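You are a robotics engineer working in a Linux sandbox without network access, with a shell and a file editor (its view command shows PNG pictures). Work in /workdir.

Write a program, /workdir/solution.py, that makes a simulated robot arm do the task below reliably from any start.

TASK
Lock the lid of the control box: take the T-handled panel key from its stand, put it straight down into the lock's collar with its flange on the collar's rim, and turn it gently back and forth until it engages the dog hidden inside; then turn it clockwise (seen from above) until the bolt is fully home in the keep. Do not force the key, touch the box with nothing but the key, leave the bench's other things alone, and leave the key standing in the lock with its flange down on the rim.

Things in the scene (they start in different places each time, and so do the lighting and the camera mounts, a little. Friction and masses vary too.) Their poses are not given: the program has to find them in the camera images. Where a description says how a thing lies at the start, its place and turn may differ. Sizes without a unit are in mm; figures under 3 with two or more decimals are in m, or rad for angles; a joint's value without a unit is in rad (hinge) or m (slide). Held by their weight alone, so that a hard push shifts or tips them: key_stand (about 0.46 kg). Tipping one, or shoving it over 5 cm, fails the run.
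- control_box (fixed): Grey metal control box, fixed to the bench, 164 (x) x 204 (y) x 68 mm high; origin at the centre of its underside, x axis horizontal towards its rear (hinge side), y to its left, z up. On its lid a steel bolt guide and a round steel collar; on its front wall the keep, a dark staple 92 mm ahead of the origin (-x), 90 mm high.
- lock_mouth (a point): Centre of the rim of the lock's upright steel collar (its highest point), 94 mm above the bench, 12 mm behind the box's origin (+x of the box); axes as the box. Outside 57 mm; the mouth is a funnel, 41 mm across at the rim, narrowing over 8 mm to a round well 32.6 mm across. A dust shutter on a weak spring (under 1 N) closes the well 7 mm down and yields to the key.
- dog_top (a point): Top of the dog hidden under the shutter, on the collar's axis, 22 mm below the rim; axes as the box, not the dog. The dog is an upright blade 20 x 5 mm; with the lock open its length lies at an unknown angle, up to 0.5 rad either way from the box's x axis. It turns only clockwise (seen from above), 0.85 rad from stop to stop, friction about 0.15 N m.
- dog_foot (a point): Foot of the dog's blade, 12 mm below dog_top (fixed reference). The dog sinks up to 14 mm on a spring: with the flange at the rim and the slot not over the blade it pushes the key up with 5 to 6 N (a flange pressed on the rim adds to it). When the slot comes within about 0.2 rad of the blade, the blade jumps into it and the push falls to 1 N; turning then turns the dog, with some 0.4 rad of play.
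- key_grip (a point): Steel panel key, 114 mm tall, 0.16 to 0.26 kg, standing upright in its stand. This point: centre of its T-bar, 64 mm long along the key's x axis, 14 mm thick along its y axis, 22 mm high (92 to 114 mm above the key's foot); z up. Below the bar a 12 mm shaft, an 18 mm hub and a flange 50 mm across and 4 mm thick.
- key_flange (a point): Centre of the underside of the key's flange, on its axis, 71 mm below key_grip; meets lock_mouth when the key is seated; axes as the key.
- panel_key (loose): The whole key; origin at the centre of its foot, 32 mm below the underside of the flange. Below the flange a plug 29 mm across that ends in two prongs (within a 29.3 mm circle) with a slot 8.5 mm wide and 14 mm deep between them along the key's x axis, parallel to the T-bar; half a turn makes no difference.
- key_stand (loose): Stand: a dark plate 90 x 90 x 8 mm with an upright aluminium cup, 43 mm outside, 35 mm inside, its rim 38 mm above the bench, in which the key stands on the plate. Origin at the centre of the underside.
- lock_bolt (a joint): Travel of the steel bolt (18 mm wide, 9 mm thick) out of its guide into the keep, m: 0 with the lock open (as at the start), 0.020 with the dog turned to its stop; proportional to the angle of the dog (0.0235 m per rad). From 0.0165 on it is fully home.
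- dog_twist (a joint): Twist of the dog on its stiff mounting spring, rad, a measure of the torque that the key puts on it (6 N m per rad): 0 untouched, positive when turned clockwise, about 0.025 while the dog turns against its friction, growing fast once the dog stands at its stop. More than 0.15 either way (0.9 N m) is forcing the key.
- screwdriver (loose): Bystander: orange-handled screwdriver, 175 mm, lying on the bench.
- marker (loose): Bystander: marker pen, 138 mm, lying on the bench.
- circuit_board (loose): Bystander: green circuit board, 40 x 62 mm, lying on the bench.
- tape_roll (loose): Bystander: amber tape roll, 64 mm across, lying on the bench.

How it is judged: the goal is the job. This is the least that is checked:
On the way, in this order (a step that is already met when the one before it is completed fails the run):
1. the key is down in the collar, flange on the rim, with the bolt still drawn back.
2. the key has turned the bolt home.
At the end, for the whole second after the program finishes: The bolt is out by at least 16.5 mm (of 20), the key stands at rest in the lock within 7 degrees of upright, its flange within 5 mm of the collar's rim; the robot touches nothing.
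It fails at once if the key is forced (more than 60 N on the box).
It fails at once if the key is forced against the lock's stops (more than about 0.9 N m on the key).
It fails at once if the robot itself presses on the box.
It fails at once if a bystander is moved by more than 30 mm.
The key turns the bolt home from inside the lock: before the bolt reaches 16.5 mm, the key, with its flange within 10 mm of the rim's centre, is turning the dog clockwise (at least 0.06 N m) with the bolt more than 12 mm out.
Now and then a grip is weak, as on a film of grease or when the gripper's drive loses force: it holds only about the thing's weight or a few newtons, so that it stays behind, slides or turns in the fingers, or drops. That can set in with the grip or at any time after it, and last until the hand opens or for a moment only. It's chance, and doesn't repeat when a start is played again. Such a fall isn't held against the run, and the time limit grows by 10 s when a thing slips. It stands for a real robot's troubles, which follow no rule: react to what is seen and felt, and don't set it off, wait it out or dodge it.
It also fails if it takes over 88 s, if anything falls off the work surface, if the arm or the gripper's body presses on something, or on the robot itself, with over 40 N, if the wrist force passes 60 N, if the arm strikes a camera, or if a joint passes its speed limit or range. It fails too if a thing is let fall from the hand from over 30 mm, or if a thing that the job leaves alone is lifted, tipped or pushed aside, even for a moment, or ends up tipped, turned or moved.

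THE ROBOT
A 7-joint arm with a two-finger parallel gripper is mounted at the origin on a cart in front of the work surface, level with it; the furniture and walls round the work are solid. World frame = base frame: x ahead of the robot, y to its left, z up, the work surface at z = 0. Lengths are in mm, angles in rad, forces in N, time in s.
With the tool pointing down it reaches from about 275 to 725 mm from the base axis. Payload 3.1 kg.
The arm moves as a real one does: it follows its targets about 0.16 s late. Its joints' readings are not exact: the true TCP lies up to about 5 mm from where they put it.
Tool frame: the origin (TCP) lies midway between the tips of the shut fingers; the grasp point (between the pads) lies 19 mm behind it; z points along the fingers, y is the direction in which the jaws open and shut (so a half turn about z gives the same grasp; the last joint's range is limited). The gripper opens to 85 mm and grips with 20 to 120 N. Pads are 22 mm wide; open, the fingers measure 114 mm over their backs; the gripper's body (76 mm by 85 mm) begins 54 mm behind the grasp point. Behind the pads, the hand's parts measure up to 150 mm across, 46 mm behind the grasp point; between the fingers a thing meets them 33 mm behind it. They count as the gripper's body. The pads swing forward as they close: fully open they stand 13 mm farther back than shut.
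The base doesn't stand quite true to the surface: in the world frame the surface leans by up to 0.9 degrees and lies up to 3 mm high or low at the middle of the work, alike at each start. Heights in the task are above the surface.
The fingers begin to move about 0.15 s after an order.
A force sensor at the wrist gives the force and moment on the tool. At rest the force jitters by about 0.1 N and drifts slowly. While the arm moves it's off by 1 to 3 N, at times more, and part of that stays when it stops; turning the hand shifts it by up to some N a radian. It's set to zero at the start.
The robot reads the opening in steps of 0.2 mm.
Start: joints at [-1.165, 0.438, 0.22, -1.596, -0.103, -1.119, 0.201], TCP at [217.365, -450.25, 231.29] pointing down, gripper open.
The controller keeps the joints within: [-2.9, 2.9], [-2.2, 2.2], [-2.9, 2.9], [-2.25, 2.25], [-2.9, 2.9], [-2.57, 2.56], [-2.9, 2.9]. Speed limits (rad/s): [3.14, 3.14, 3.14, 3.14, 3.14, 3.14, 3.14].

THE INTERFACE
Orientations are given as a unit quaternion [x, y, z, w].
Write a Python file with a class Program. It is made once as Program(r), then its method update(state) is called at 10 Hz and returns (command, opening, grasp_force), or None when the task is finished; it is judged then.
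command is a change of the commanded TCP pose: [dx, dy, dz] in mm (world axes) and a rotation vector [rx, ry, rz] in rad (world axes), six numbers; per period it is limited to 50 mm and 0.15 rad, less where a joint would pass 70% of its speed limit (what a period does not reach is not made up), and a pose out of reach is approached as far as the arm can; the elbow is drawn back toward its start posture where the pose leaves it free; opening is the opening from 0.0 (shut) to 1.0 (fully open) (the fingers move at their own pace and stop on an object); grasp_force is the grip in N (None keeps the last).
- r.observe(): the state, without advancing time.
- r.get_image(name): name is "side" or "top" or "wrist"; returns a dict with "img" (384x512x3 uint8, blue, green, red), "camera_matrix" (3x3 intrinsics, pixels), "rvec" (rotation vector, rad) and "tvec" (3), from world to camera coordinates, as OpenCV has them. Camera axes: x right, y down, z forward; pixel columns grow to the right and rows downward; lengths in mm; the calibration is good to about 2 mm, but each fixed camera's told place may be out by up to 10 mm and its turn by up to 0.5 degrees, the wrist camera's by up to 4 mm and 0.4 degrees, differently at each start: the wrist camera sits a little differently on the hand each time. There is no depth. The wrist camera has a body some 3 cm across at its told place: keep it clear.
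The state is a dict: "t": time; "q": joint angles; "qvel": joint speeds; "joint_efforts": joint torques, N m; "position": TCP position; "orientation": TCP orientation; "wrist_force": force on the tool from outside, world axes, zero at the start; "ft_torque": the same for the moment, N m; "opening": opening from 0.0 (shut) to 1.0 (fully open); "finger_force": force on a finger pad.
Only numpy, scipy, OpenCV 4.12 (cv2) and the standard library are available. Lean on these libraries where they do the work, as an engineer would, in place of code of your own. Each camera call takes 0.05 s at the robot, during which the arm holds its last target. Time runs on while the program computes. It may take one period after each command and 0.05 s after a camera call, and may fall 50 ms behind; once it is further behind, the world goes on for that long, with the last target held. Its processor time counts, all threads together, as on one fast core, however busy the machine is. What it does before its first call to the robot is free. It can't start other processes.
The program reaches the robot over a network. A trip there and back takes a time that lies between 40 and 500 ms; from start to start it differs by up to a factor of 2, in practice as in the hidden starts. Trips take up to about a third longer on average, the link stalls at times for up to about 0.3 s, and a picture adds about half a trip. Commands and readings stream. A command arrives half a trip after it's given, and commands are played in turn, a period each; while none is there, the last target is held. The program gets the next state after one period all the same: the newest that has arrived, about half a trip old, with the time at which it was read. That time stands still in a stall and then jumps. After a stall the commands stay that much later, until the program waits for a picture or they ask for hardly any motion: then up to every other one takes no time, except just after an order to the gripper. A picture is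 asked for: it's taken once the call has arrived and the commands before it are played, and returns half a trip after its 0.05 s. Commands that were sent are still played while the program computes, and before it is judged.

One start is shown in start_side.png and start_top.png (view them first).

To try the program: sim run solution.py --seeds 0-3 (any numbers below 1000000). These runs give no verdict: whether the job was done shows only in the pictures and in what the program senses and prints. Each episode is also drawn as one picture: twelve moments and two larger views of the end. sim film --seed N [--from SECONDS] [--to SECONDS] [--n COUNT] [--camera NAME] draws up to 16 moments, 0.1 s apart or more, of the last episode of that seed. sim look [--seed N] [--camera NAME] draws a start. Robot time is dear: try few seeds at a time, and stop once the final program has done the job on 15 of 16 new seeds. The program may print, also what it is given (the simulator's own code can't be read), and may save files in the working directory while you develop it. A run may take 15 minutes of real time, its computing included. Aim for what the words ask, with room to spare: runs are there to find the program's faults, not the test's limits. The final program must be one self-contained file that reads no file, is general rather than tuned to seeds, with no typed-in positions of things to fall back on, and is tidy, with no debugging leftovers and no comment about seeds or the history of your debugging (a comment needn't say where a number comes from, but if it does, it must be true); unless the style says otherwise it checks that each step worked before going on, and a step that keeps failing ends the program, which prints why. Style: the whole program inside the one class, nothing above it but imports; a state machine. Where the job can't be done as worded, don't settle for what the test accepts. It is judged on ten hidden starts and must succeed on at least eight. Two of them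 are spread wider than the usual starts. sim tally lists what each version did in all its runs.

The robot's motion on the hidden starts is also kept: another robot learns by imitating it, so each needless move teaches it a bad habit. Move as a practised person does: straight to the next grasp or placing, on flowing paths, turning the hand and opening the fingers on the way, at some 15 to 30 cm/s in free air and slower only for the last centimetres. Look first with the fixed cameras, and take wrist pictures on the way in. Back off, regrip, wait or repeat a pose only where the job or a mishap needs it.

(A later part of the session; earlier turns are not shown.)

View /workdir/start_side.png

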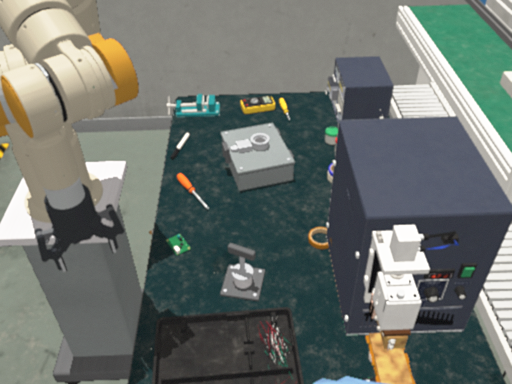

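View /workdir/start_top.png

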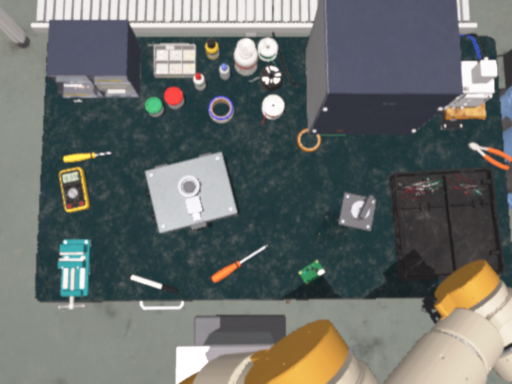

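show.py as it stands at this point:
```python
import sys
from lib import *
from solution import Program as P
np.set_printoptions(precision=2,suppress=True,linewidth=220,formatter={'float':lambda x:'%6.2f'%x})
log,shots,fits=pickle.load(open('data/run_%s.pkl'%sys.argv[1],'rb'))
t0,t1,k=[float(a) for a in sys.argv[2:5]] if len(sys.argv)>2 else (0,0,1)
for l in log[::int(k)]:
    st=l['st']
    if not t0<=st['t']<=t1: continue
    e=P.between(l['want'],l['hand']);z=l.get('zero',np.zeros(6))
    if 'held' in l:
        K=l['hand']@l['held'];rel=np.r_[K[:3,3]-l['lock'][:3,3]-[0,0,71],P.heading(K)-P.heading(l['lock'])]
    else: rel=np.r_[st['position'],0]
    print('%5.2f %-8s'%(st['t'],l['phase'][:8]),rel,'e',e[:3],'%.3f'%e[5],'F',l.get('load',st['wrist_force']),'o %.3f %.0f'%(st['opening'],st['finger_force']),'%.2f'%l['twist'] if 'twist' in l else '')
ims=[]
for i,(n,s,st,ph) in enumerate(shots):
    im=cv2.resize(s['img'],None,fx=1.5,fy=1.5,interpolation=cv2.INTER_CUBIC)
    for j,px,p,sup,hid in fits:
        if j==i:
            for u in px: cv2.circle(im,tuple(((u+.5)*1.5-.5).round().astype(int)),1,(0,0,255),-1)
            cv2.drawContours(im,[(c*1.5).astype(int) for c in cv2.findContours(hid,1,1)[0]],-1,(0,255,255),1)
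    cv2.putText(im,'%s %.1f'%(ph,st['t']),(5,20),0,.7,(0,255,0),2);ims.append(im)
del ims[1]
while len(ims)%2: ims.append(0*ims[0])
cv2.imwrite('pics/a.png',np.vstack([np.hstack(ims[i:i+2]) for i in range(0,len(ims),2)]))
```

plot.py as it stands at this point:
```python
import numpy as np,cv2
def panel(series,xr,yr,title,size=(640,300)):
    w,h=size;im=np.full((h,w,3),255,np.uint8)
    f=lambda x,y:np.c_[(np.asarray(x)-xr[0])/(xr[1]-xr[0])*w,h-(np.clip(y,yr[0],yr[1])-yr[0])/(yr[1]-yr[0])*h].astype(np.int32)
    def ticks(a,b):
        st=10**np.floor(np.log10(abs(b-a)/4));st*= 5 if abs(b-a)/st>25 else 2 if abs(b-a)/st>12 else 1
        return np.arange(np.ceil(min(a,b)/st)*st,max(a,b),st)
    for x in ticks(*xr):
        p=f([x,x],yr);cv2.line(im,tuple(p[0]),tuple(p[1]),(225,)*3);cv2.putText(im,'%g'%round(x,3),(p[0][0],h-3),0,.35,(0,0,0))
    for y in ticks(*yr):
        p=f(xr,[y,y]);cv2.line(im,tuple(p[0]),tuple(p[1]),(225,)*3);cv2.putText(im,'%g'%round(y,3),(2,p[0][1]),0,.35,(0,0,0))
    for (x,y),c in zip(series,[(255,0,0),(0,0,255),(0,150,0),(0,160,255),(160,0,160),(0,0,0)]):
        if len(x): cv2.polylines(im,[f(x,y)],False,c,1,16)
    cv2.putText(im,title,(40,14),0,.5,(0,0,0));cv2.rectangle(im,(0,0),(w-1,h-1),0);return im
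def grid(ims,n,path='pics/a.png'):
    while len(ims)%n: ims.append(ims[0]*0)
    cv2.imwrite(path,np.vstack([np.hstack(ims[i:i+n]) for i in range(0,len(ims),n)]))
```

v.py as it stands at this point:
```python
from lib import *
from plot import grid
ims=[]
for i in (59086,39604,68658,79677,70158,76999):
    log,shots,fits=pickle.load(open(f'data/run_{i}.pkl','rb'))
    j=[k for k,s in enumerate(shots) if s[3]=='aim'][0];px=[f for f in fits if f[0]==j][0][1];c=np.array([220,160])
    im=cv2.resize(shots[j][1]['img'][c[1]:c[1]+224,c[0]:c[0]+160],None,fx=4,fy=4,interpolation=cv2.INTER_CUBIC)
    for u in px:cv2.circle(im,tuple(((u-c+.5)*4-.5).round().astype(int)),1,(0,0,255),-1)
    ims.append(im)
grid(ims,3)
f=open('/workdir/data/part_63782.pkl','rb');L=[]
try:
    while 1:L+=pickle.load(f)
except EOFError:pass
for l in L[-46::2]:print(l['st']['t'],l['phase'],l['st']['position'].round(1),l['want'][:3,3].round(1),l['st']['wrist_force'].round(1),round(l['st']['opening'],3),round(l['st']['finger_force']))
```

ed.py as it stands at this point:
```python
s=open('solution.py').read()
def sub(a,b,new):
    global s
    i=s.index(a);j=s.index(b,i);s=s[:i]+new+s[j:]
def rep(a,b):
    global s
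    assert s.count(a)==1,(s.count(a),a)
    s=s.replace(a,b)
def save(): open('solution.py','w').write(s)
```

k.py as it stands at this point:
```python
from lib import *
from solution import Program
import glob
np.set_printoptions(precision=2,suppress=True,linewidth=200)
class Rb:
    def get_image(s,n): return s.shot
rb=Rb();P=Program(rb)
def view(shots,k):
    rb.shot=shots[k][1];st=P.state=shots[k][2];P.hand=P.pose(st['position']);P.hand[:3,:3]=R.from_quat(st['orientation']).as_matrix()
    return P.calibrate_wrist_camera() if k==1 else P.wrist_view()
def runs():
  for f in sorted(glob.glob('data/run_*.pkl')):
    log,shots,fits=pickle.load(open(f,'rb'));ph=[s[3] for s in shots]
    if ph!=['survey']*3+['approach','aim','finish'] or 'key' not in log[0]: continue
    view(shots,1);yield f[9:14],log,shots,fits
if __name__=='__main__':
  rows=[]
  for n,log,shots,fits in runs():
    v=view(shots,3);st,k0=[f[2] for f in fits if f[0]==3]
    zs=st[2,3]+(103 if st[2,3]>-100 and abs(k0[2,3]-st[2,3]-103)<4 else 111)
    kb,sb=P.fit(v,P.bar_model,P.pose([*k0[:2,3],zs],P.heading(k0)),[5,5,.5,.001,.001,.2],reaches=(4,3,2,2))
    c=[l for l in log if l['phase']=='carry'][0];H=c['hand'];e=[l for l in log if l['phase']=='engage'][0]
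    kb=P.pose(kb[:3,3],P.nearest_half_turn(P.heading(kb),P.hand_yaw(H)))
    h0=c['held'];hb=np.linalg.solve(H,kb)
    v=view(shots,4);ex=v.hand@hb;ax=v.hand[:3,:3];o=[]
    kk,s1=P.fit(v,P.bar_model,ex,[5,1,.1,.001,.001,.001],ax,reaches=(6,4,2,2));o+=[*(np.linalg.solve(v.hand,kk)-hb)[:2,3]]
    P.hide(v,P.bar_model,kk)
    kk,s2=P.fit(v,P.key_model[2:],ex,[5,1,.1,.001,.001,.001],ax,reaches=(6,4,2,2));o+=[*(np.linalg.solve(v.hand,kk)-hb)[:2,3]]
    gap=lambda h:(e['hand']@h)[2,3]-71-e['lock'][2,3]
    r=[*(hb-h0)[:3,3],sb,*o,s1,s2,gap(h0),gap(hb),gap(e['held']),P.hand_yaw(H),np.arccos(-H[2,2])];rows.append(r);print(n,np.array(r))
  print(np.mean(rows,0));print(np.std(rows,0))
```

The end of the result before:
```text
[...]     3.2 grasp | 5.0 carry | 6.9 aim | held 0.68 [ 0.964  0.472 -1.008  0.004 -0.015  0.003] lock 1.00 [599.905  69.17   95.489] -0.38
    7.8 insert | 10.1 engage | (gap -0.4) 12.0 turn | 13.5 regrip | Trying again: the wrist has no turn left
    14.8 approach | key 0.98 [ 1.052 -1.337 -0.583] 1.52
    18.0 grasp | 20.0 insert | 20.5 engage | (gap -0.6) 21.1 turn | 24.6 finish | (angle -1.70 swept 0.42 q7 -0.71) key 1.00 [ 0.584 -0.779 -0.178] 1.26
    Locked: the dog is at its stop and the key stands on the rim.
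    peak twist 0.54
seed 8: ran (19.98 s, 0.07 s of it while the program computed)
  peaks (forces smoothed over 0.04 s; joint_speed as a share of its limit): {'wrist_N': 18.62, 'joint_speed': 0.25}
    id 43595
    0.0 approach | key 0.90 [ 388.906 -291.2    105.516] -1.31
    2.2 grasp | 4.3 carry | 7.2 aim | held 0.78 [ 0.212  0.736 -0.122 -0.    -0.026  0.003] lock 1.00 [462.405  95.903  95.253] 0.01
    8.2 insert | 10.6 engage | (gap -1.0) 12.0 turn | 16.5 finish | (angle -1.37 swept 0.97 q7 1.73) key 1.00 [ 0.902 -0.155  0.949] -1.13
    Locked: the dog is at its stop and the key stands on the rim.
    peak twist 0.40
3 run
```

```bash
cd /workdir; python3 show.py 34829 12.0 16.3 2; cat > v.py <<'E'
from k import *
from plot import grid
ims=[]
for i in (43595,39604,72642,51888):
    log,shots,fits=pickle.load(open(f'data/run_{i}.pkl','rb'));view(shots,1);L=log[-1]['lock']
    for j in (4,5):
        v=view(shots,j);c=.25;M=L@np.array([[c,0,-125],[0,-c,35],[0,0,-14],[0,0,1]])
        im=cv2.warpPerspective(shots[j][1]['img'],v.K@np.linalg.inv(v.camera)[:3]@M,(640,280),flags=cv2.INTER_CUBIC|cv2.WARP_INVERSE_MAP)
        ims.append(cv2.convertScaleAbs(im,alpha=1.25))
grid(ims,2)
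E
python3 v.py
```

View /workdir/pics/a.png

```text
12.05 engage   [  0.92   1.32   1.75   0.06] e [  1.36   2.97  -0.36] 0.216 F [  0.72  -0.59   5.51] o 0.158 47 0.02
12.26 engage   [  0.90   1.36   1.54  -0.04] e [  1.48   2.92  -0.56] 0.212 F [  0.77  -0.99   5.51] o 0.158 47 0.01
12.44 engage   [  0.85   1.38   1.34  -0.13] e [  1.61   2.94  -0.75] 0.221 F [  1.01  -1.32   5.40] o 0.158 47 -0.00
12.64 engage   [  0.29   1.30   0.74  -0.22] e [  1.22   2.90  -1.34] 0.235 F [  0.65  -1.93   1.81] o 0.158 46 -0.02
12.85 engage   [ -0.26   0.71   0.17  -0.32] e [  0.79   2.34  -1.92] 0.232 F [  0.81  -3.71   5.18] o 0.158 47 -0.03
13.06 engage   [ -0.11   0.79   0.24  -0.42] e [  1.07   2.43  -1.85] 0.229 F [  0.47  -3.85   7.34] o 0.158 47 -0.03
13.23 engage   [ -0.22   0.42   0.31  -0.51] e [  1.16   2.03  -1.78] 0.240 F [ -0.12  -0.60   2.67] o 0.158 46 0.01
13.46 turn     [ -0.75   1.72   0.74  -0.62] e [  0.67   3.47  -1.32] 0.244 F [  4.51  -8.37  -0.40] o 0.158 45 0.14
13.65 turn     [ -0.60   1.78   0.78  -0.71] e [  0.92   3.98  -1.26] 0.269 F [  4.32  -7.79   0.84] o 0.158 46 0.18
13.86 turn     [ -0.46   1.79   0.81  -0.82] e [  1.07   4.31  -1.24] 0.279 F [  4.12  -7.11   2.17] o 0.158 46 0.20
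14.06 turn     [ -0.11   1.74   0.79  -0.94] e [  1.47   4.38  -1.25] 0.281 F [  2.69  -5.69   5.27] o 0.158 46 0.22
14.22 turn     [  0.12   1.70   0.78  -1.04] e [  1.91   4.35  -1.26] 0.302 F [  2.01  -4.39   7.31] o 0.158 47 0.24
14.46 turn     [  0.34   1.62   0.76  -1.18] e [  1.83   4.06  -1.31] 0.259 F [  1.44  -2.88  10.35] o 0.158 47 0.22
14.66 turn     [  0.48   1.61   0.75  -1.30] e [  1.20   3.93  -1.40] 0.159 F [  1.31  -2.12  11.33] o 0.158 47 0.26
14.86 turn     [  0.82   1.41   0.66  -1.40] e [  0.85   3.72  -1.70] 0.072 F [ -0.14  -0.63  15.20] o 0.158 48 0.28
15.06 turn     [  0.85   1.28   0.59  -1.44] e [  0.87   3.56  -2.10] 0.070 F [  0.31   0.79  19.49] o 0.158 49 0.29
15.23 turn     [  0.96   0.94   0.48  -1.45] e [  0.97   2.99  -3.15] 0.071 F [  0.21   4.26  35.53] o 0.158 51 0.41
15.45 turn     [  0.85   1.30   0.60  -1.49] e [  0.77   3.40  -3.68] 0.059 F [  1.61   1.15  21.61] o 0.158 49 0.38
15.65 turn     [  0.85   1.20   0.53  -1.51] e [  0.74   3.30  -4.26] 0.057 F [  2.02   2.34  25.01] o 0.158 50 0.43
15.85 finish   [  0.79   1.18   0.53  -1.52] e [ -0.03   3.33  -4.98] -0.029 F [  3.07   2.33  25.82] o 0.158 50 0.55
15.98 finish   [625.65  90.14 150.01   0.00] e [ -0.43   3.50  -5.24] -0.077 F [  3.39   1.77  22.63] o 0.158 49 0.55
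16.26 finish   [625.90  90.02 150.02   0.00] e [ -0.19   3.39  -5.23] -0.047 F [  3.39   1.77  22.63] o 0.158 49 0.55
```

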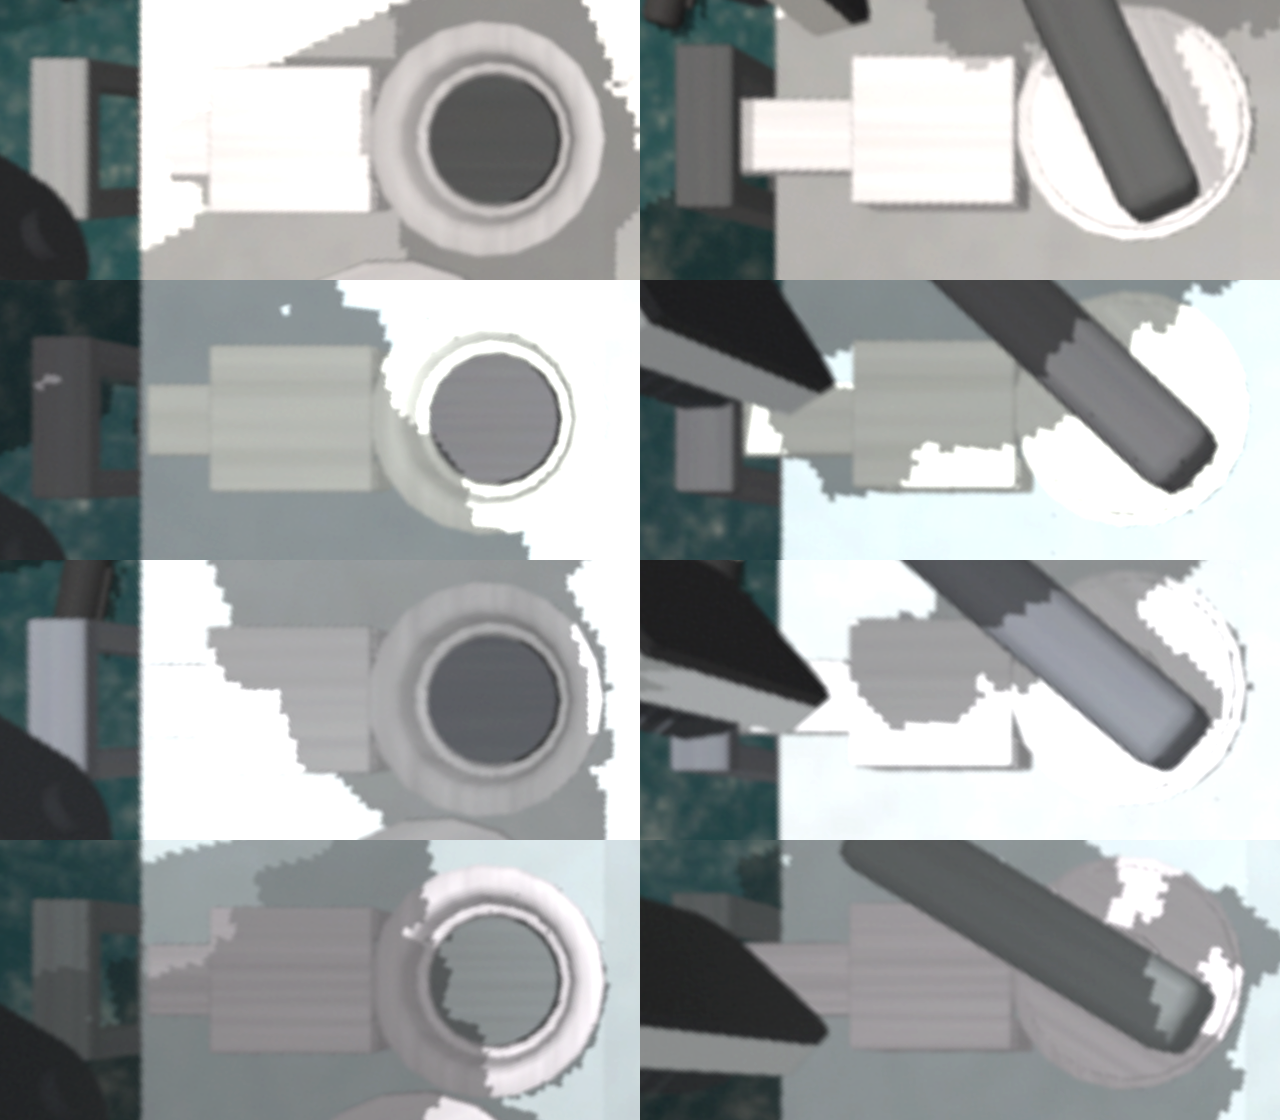

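```bash
cd /workdir; sed -n 1,345p solution.py
```

```text
import itertools
from collections import Counter, deque
from types import SimpleNamespace

import cv2
import numpy as np
from scipy.spatial.transform import Rotation


class Program:
    """Locks the control box with the panel key.

    States:     survey > approach > grasp > carry > aim > insert > engage > turn > finish
    Mishaps:    regrip (key standing, grip no good), recover (key gone from the fingers)

    A state is a generator. It yields once per period after setting self.want (the hand's target)
    and returns the name of the next state, or None to end the program.

    Poses are 4x4 matrices in mm. The key's origin is the centre of its T-bar, the lock's is the
    centre of the collar's rim. "Gap" is the flange's height above the rim, "angle" is the key's
    yaw against the box (negative is clockwise).
    """

    PERIOD = 0.1
    MAX_TRIES = 3

    # Robot
    START_TARGET = (217.365, -450.25, 231.29)  # the controller's first target; the arm sags from it
    MAX_SHIFT, MAX_TURN = 45.0, 0.14           # per period, within what the controller accepts
    GRASP_DEPTH = 19.0                         # pad centre behind the TCP
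    SENSOR_DEPTH = 170.0                       # force sensor behind the TCP, roughly
    READY_OPENING = 0.5
    CARRY_GRIP, TURN_GRIP = 20.0, 45.0         # N; the light grip slides before the key is forced
    CAMERA_LIMIT_X = 697.0                     # the wrist camera stays short of the tall equipment
    VIEW_HEIGHT = 75.0                         # pictures of the key are taken this far above it

    # Key and lock
    FLANGE_DROP, FOOT_DROP = 71.0, 103.0       # below the T-bar's centre
    PLATE_HEIGHT, LID_HEIGHT, COLLAR_HEIGHT = 8.0, 68.0, 26.0
    KEY_WEIGHT = 2.1                           # N, middle of its range
    ENTRY_ANGLE = 0.4                          # from here one clockwise stroke passes every blade
    FIRST_STOP, LAST_STOP = -0.5, -1.9         # the dog's stop is met between these angles
    RIM_RELIEF = 2.5                           # lift after seating: the arm dips when joints reverse
    PUSH_ON_BLADE, PUSH_ON_RIM = 3.2, 9.0      # N
    PUSH_HARD = 22.0                           # N: the key has run into something
    TWIST_DRIVING, TWIST_STOP = 0.07, 0.33     # N m: the dog turns; it stands at the expected stop
    TWIST_FIRM, TWIST_CAP = 0.45, 0.7          # N m: a stop anywhere; the most ever commanded
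    DOG_STIFFNESS = 6.0                        # N m per rad
    RIM_DRAG = 0.004                           # N m of friction per N on the rim

    def __init__(self, r):
        self.robot = r
        self.build_models()
        self.state = self.want = self.sent = None
        self.held = None                       # the key's pose in the hand while it is gripped
        self.site = "stand"                    # where the key is: stand, air, box or lock
        self.opening, self.grip = 1.0, self.CARRY_GRIP
        self.dog_moved = False
        self.slack_periods = 0
        self.mishaps = Counter()
        self.enter("survey")

    # ------------------------------------------------------------- state machine
    def update(self, state):
        self.fresh = self.state is None or state["t"] > self.state["t"]
        self.state = state
        self.hand = self.pose(state["position"])
        self.hand[:3, :3] = Rotation.from_quat(state["orientation"]).as_matrix()
        if self.sent is None:
            self.start_yaw = self.hand_yaw(self.hand)
            self.sent = self.pose(self.START_TARGET, self.start_yaw, roll=np.pi)
            self.want = self.sent.copy()
        if self.held is not None:
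            self.watch_grip()
        while True:
            try:
                next(self.steps)
                break
            except StopIteration as end:
                if end.value is None:
                    return None
                self.enter(end.value)
        step = self.between(self.sent, self.want)
        step /= max(1.0, np.linalg.norm(step[:3]) / self.MAX_SHIFT, np.linalg.norm(step[3:]) / self.MAX_TURN)
        self.sent = self.moved(self.sent, step)
        return step, self.opening, self.grip

    def enter(self, name):
        self.phase, self.steps = name, getattr(self, name)()

    def watch_grip(self):
        """Break off the running state if the key is gone, or hangs slack in the lock."""
        opening, force = self.state["opening"], self.state["finger_force"]
        self.slack_periods = self.slack_periods + self.fresh if force < 8 or opening > 0.2 else 0
        if force > 0.5:
            self.key = self.hand @ self.held
        if opening < 0.1:
            self.held = None
            self.enter("recover")
        elif self.slack_periods >= 2 and self.site == "lock" and self.phase != "finish":
            self.held, self.trouble = None, "the grip went slack"
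            self.enter("regrip")

    def retry(self, trouble, state):
        """The state to go on with after a mishap, or None once it has happened too often."""
        self.mishaps[trouble] += 1
        if self.mishaps[trouble] >= self.MAX_TRIES:
            return self.give_up(f"{trouble}, {self.MAX_TRIES} times")
        print("Trying again:", trouble)
        return state

    def bad_grip(self, trouble):
        self.trouble = trouble
        return "regrip"

    @staticmethod
    def give_up(reason):
        print("Stopping:", reason)

    # -------------------------------------------------------------------- states
    def survey(self):
        """Find the stand, the key and the lock with the fixed cameras."""
        top = self.make_view(self.robot.get_image("top"))
        self.stand, stand_score = self.survey_stand(top)
        self.lock, lock_score = self.survey_lock(top)
        if min(stand_score, lock_score) < 0.72 or not self.calibrate_wrist_camera():
            yield
            return self.retry("cannot make out the stand, the box or the finger pads", "survey")
        side = self.make_view(self.robot.get_image("side"))
        place = self.raised(self.stand, self.FOOT_DROP)
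        key = self.search(side, self.key_model + self.plug_model, self.all_round(place), 35)
        key, _ = self.fit(side, self.key_model, key, [5, 5, 1, 0.001, 0.001, 0.2], reaches=(2, 2))
        self.key = self.pose(place[:3, 3], self.heading(key))
        return "approach"

    def approach(self):
        """Come above the standing key and measure its pose with the wrist camera."""
        self.opening = self.READY_OPENING
        yield from self.travel([self.raised(self.plan_grasp(), self.VIEW_HEIGHT)], 280)
        key = self.find_standing_key(self.wrist_view())
        if key is None:
            yield
            return self.retry(f"no key is seen standing at the {self.site}", "approach")
        self.key = key
        if self.site == "box" and self.distance(key, self.lock) < 6:
            self.site = "lock"
        return "grasp"

    def grasp(self):
        """Go down over the T-bar and close on it."""
        goal = self.plan_grasp()
        yield from self.travel([self.raised(goal, 45), goal], 160)
        yield
        self.tare([self.wrench() - [self.KEY_WEIGHT, 0, 0, 0]])
        self.opening, self.grip = 0.0, self.CARRY_GRIP
        gripped = yield from self.wait_for(
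            lambda: 0.12 < self.state["opening"] < 0.2 and self.state["finger_force"] > 8, 1.5)
        if not gripped:
            return self.bad_grip("no firm grip on the T-bar")
        self.held = np.linalg.solve(self.hand, self.key)
        return "insert" if self.site == "lock" else "carry"

    def carry(self):
        """Lift the key clear and bring it just short of the collar, which stays in view."""
        blend = 55 if self.site == "stand" else 15
        self.site = "air"
        beside = self.key_at(57) @ self.pose([-20, -42, 0])
        lifted = self.want @ self.held
        lifted[2, 3] = beside[2, 3]
        yield from self.travel([self.hand_for(lifted), self.hand_for(beside)], 260, blend)
        return "aim"

    def aim(self):
        """Measure key and collar in one picture, and bring the key's foot over the mouth."""
        view = self.wrist_view()
        key, key_support = self.find_held_key(view)
        self.hide(view, self.key_model + self.plug_model, key)
        lock, lock_support = self.find_lock(view, self.lock, 30, 5)
        if key_support < 0.35 or lock_support < 0.7:
            yield
            return self.retry("cannot make out the key or the collar", "aim")
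        self.held, self.lock = np.linalg.solve(view.hand, key), lock
        self.tare([self.wrench()])
        path = [self.hand_for(self.key_at(gap)) for gap in (50, 36)]
        yield from self.travel(path, 130, 14, end_speed=35)
        return "insert"

    def insert(self):
        """Sink the key straight down until its flange is felt on the rim."""
        free = deque(maxlen=4)
        pressed_periods = 0
        for _ in range(80):
            gap = self.gap(self.hand)
            if gap > 31 and abs(self.wrench()[0] - self.zero[0]) < 4:
                free.append(self.wrench())
                self.tare(free)
            elif gap < 22:
                self.site = "lock"
            self.feel()
            pressing = self.push > self.PUSH_ON_RIM
            if pressing and gap < 5:
                return "engage"
            pressed_periods += pressing and self.fresh
            if self.push > self.PUSH_HARD or pressed_periods > 12:
                break
            if self.gap(self.want) < -6:
                return self.bad_grip("the key slid up in the fingers")
            self.nudge(sink=np.clip(2.5 * self.gap(self.want), 4, 35) * self.PERIOD)
            yield
        self.want[2, 3] = max(self.want[2, 3], self.hand[2, 3])
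        return self.retry("the key does not go down into the collar", "carry")

    def engage(self):
        """Turn gently back and forth until the blade jumps into the slot."""
        self.grip = self.TURN_GRIP
        # The hand's yaw is at rest here, so the record of its target is set true to the reading.
        drift = [0, 0, 0, 0, 0, self.between(self.want, self.hand)[5]]
        self.want, self.sent = self.moved(self.want, drift), self.moved(self.sent, drift)
        self.want[2, 3] = self.turning_height = self.hand[2, 3] + self.RIM_RELIEF
        self.stop_bound = self.FIRST_STOP
        self.free_angle = self.angle(self.hand)
        pushes = deque([self.push] * 3, maxlen=3)
        # Strokes: the end angle, how far the target may lead the key, and how far off the stop
        # is at least while the key still rides on the blade.
        for end, lead, to_stop in [(-1.0, 0.25, 1.2), (0.5, 0.14, 0.8)] * 2:
            sense = np.sign(end)
            for _ in range(100):
                yield
                self.feel()
                angle, target = self.angle(self.hand), self.angle(self.want)
                pushes.append(self.push)
                if np.mean(pushes) < self.PUSH_ON_BLADE or abs(self.twist) > 0.11:
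                    return "turn"
                if self.push > self.PUSH_ON_BLADE and not self.dog_moved:
                    self.stop_bound = min(self.FIRST_STOP, angle - to_stop)
                if self.twist < self.TWIST_DRIVING:
                    self.free_angle = angle
                if sense * (angle - end) > -0.02:
                    break
                room = min(sense * (end - target), lead - abs(target - angle))
                self.nudge(turn=sense * np.clip(room, 0, 0.05))
        return self.bad_grip("the key does not engage the dog")

    def turn(self):
        """Turn clockwise until the dog is felt at its stop, where the bolt is fully home."""
        whole_travel, driving = not self.dog_moved, False
        for _ in range(200):
            self.feel()
            angle = self.angle(self.hand)
            if self.twist > self.TWIST_DRIVING:
                driving = self.dog_moved = True
            elif not driving:
                self.free_angle = angle
            swept = self.free_angle - angle
            on_dog = self.twist - self.RIM_DRAG * max(self.push, 0)
            if on_dog > (self.TWIST_STOP if swept > 0.92 else self.TWIST_FIRM):
                if whole_travel and swept < 0.8:
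                    return self.bad_grip("the dog jammed short of its stop")
                return "finish"
            if angle < self.LAST_STOP:
                break
            if self.last_joint(self.hand_yaw(self.want)) > 2.8:
                return self.bad_grip("the wrist has no turn left")
            # Where the stop may be, the target leads the key by no more than the dog's spring
            # can take, so that no delay in the link can force it.
            spring = (self.TWIST_CAP - max(on_dog, 0.15)) / self.DOG_STIFFNESS
            limit = min(max(self.stop_bound, self.free_angle - 0.89), angle - spring)
            self.nudge(turn=-np.clip(0.6 * (self.angle(self.want) - limit), 0, 0.06))
            yield
        return self.bad_grip("the dog's stop was not reached")

    def finish(self):
        """Ease off the stop, let go, and see that the key stands down on the rim."""
        slack = self.angle(self.hand) + 0.05 - self.angle(self.want)
        for _ in range(3):
            self.feel()
            self.nudge(turn=slack / 3)
            yield
        yield from self.release()
        key = self.find_standing_key(self.wrist_view())
        if key is None or key[2, 3] - self.FLANGE_DROP - self.lock[2, 3] > 4.5:
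            return self.retry("the key is not seen down on the rim", "approach")
        print("Locked: the dog is at its stop and the key stands on the rim.")

    def regrip(self):
        """Let go of the standing key in order to take it afresh."""
        yield from self.release()
        return self.retry(self.trouble, "approach")

    def recover(self):
        """The fingers are empty: look for the key where it was last felt."""
        self.opening = self.READY_OPENING
        near_stand, near_lock = (self.distance(self.key, thing) for thing in (self.stand, self.lock))
        if min(near_stand, near_lock) > 110:
            return self.give_up("the key fell on the way, and a lying key cannot be taken up")
        if near_stand < near_lock:
            self.site, place = "stand", self.raised(self.stand, self.FOOT_DROP)
        else:
            self.site, place = "box", self.key.copy()
            place[2, 3] = self.lock[2, 3] - self.COLLAR_HEIGHT + self.FOOT_DROP
            rise = place[2, 3] - self.GRASP_DEPTH + self.VIEW_HEIGHT - self.want[2, 3]
            yield from self.travel([self.raised(self.want, max(rise, 0))], 180)
        self.key = self.pose(place[:3, 3], self.heading(self.key))
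        return self.retry("the key slipped out of the fingers", "approach")

    # --------------------------------------------------------------------- touch
    def wrench(self):
        """Upward force, and the moment in the axes of the hand."""
        return np.r_[self.state["wrist_force"][2], self.hand[:3, :3].T @ self.state["ft_torque"]]

    def tare(self, wrenches):
        self.zero, self.zero_yaw = np.mean(wrenches, axis=0), self.hand_yaw(self.hand)

    def feel(self):
        """Set the loads on the key: push (upward), side (at its foot) and twist (on the dog)."""
        wrench, axes = self.wrench(), self.hand[:3, :3]
        foot = self.hand @ self.held @ [0, 0, -self.FOOT_DROP, 1]
        x, y, z = (foot - self.hand @ [0, 0, -self.SENSOR_DEPTH, 1])[:3] / 1000
        self.push = wrench[0] - self.zero[0]
        moment = axes @ (wrench - self.zero)[1:]
        self.side = np.array([moment[1] + x * self.push, y * self.push - moment[0]]) / z
        # The sensor's offset about the key grows with the hand's turn away from its start.
        turn = self.hand_yaw(self.hand) - self.start_yaw
        share = np.clip(turn / max(0.5, self.zero_yaw - self.start_yaw), -0.3, 1)
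        self.twist = axes @ (wrench - share * self.zero)[1:] @ [x, y, z] / z

    def nudge(self, sink=0.0, turn=0.0):
        """Move the key one step, giving way to loads. Without a fresh reading it stays put."""
        if not self.fresh:
            return
        if self.push > self.PUSH_ON_RIM:
            sink = -0.02 * (self.push - self.PUSH_ON_RIM)
        elif turn:
            sink = 0.1 * (self.want[2, 3] - self.turning_height)
        give = np.clip(0.05 * (self.side - np.clip(self.side, -2.5, 2.5)), -0.4, 0.4)
        self.want = self.hand_for(self.moved(self.want @ self.held, [*give, -sink, 0, 0, turn]))

    def gap(self, hand):
        return (hand @ self.held)[2, 3] - self.FLANGE_DROP - self.lock[2, 3]

    def angle(self, hand):
        """The key's angle, within the half turn that the job covers."""
        return (self.heading(hand @ self.held) - self.heading(self.lock) + 2.2) % np.pi - 2.2

    # -------------------------------------------------------------------- motion
```

```bash
cd /workdir; python3 - <<'E'
import pickle,glob,numpy as np
o=[]
for f in glob.glob('data/run_*.pkl'):
    log=pickle.load(open(f,'rb'))[0];e=[i for i,l in enumerate(log) if l['phase']=='engage']
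    if not e or 'load' not in log[e[0]]: continue
    z=log[e[0]]['hand'][2,3];p=[l['load'][2] for l in log[:e[0]] if l['phase']=='insert' and l['hand'][2,3]>z+0.6]
    if p:o.append(max(p))
print(np.sort(o).round(1))
E
python3 - <<'E'
from ed import *
rep('PUSH_ON_RIM = 3.2, 9.0      # N','PUSH_ON_RIM = 3.2, 10.5     # N')
rep('# N; the light grip slides before the key is forced','# N: light for inserting, firm for turning')
rep('a stop anywhere; the most ever commanded','a stop anywhere; the most asked for near it')
save()
E
sim run solution.py --seeds 1000-1015
```

```text
[0.7 0.8 1.1 1.1 1.2 1.3 1.3 1.3 1.3 1.4 2.1 5.5 5.5 5.5 5.6 5.7 5.8 5.9
 6.  6.  6.1 6.2 6.3 6.3 6.4 6.5 6.5 6.6 6.8]
seed 1000: ran (16.98 s, 0.09 s of it while the program computed)
  peaks (forces smoothed over 0.04 s; joint_speed as a share of its limit): {'wrist_N': 21.73, 'joint_speed': 0.19}
  printed:
    Locked: the dog is at its stop and the key stands on the rim.
seed 1001: ran (26.21 s, 0.08 s of it while the program computed)
  peaks (forces smoothed over 0.04 s; joint_speed as a share of its limit): {'wrist_N': 16.73, 'joint_speed': 0.21}
  printed:
    Trying again: the key slid up in the fingers
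    Locked: the dog is at its stop and the key stands on the rim.
seed 1002: ran (18.17 s, 0.08 s of it while the program computed)
  peaks (forces smoothed over 0.04 s; joint_speed as a share of its limit): {'wrist_N': 14.7, 'joint_speed': 0.18}
  printed:
    Locked: the dog is at its stop and the key stands on the rim.
seed 1003: ran (18.18 s, 0.1 s of it while the program computed)
  peaks (forces smoothed over 0.04 s; joint_speed as a share of its limit): {'wrist_N': 18.52, 'joint_speed': 0.18}
  printed:
    Locked: the dog is at its stop and the key stands on the rim.
seed 1004: ran (20.42 s, 0.08 s of it while the program computed)
  peaks (forces smoothed over 0.04 s; joint_speed as a share of its limit): {'wrist_N': 19.13, 'joint_speed': 0.18}
  printed:
    Trying again: the key slipped out of the fingers
    Locked: the dog is at its stop and the key stands on the rim.
seed 1005: ran (19.54 s, 0.08 s of it while the program computed)
  peaks (forces smoothed over 0.04 s; joint_speed as a share of its limit): {'wrist_N': 18.16, 'joint_speed': 0.19}
  printed:
    Locked: the dog is at its stop and the key stands on the rim.
seed 1006: ran (19.1 s, 0.08 s of it while the program computed)
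  peaks (forces smoothed over 0.04 s; joint_speed as a share of its limit): {'wrist_N': 20.05, 'joint_speed': 0.26}
  printed:
    Locked: the dog is at its stop and the key stands on the rim.
seed 1007: ran (18.1 s, 0.08 s of it while the program computed)
  peaks (forces smoothed over 0.04 s; joint_speed as a share of its limit): {'wrist_N': 26.03, 'joint_speed': 0.22}
  printed:
    Locked: the dog is at its stop and the key stands on the rim.
seed 1008: ran (19.76 s, 0.19 s of it while the program computed)
  peaks (forces smoothed over 0.04 s; joint_speed as a share of its limit): {'wrist_N': 19.12, 'joint_speed': 0.18}
  printed:
    Locked: the dog is at its stop and the key stands on the rim.
seed 1009: ran (17.72 s, 0.09 s of it while the program computed)
  peaks (forces smoothed over 0.04 s; joint_speed as a share of its limit): {'wrist_N': 20.81, 'joint_speed': 0.19}
  printed:
    Locked: the dog is at its stop and the key stands on the rim.
seed 1010: ran (20.67 s, 0.07 s of it while the program computed)
  peaks (forces smoothed over 0.04 s; joint_speed as a share of its limit): {'wrist_N': 17.92, 'joint_speed': 0.19}
  printed:
    Locked: the dog is at its stop and the key stands on the rim.
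seed 1011: ran (17.49 s, 0.07 s of it while the program computed)
  peaks (forces smoothed over 0.04 s; joint_speed as a share of its limit): {'wrist_N': 19.22, 'joint_speed': 0.18}
  printed:
    Locked: the dog is at its stop and the key stands on the rim.
seed 1012: ran (19.82 s, 0.07 s of it while the program computed)
  peaks (forces smoothed over 0.04 s; joint_speed as a share of its limit): {'wrist_N': 17.97, 'joint_speed': 0.18}
  printed:
    Locked: the dog is at its stop and the key stands on the rim.
seed 1013: ran (19.67 s, 0.08 s of it while the program computed)
  peaks (forces smoothed over 0.04 s; joint_speed as a share of its limit): {'wrist_N': 21.61, 'joint_speed': 0.18}
  printed:
    Locked: the dog is at its stop and the key stands on the rim.
seed 1014: ran (17.85 s, 0.07 s of it while the program computed)
  peaks (forces smoothed over 0.04 s; joint_speed as a share of its limit): {'wrist_N': 21.95, 'joint_speed': 0.18}
  printed:
    Locked: the dog is at its stop and the key stands on the rim.
seed 1015: ran (19.84 s, 0.05 s of it while the program computed)
  peaks (forces smoothed over 0.04 s; joint_speed as a share of its limit): {'wrist_N': 19.38, 'joint_speed': 0.18}
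  printed:
    Locked: the dog is at its stop and the key stands on the rim.
seed 1000 drawn, picture: /workdir/pics/film_84_1000.png
seed 1001 drawn, picture: /workdir/pics/film_84_1001.png
seed 1002 drawn, picture: /workdir/pics/film_84_1002.png
seed 1003 drawn, picture: /workdir/pics/film_84_1003.png
seed 1004 drawn, picture: /workdir/pics/film_84_1004.png
seed 1005 drawn, picture: /workdir/pics/film_84_1005.png
seed 1006 drawn, picture: /workdir/pics/film_84_1006.png
seed 1007 drawn, picture: /workdir/pics/film_84_1007.png
seed 1008 drawn, picture: /workdir/pics/film_84_1008.png
seed 1009 drawn, picture: /workdir/pics/film_84_1009.png
seed 1010 drawn, picture: /workdir/pics/film_84_1010.png
seed 1011 drawn, picture: /workdir/pics/film_84_1011.png
seed 1012 drawn, picture: /workdir/pics/film_84_1012.png
seed 1013 drawn, picture: /workdir/pics/film_84_1013.png
seed 1014 drawn, picture: /workdir/pics/film_84_1014.png
seed 1015 drawn, picture: /workdir/pics/film_84_1015.png
16 run
```

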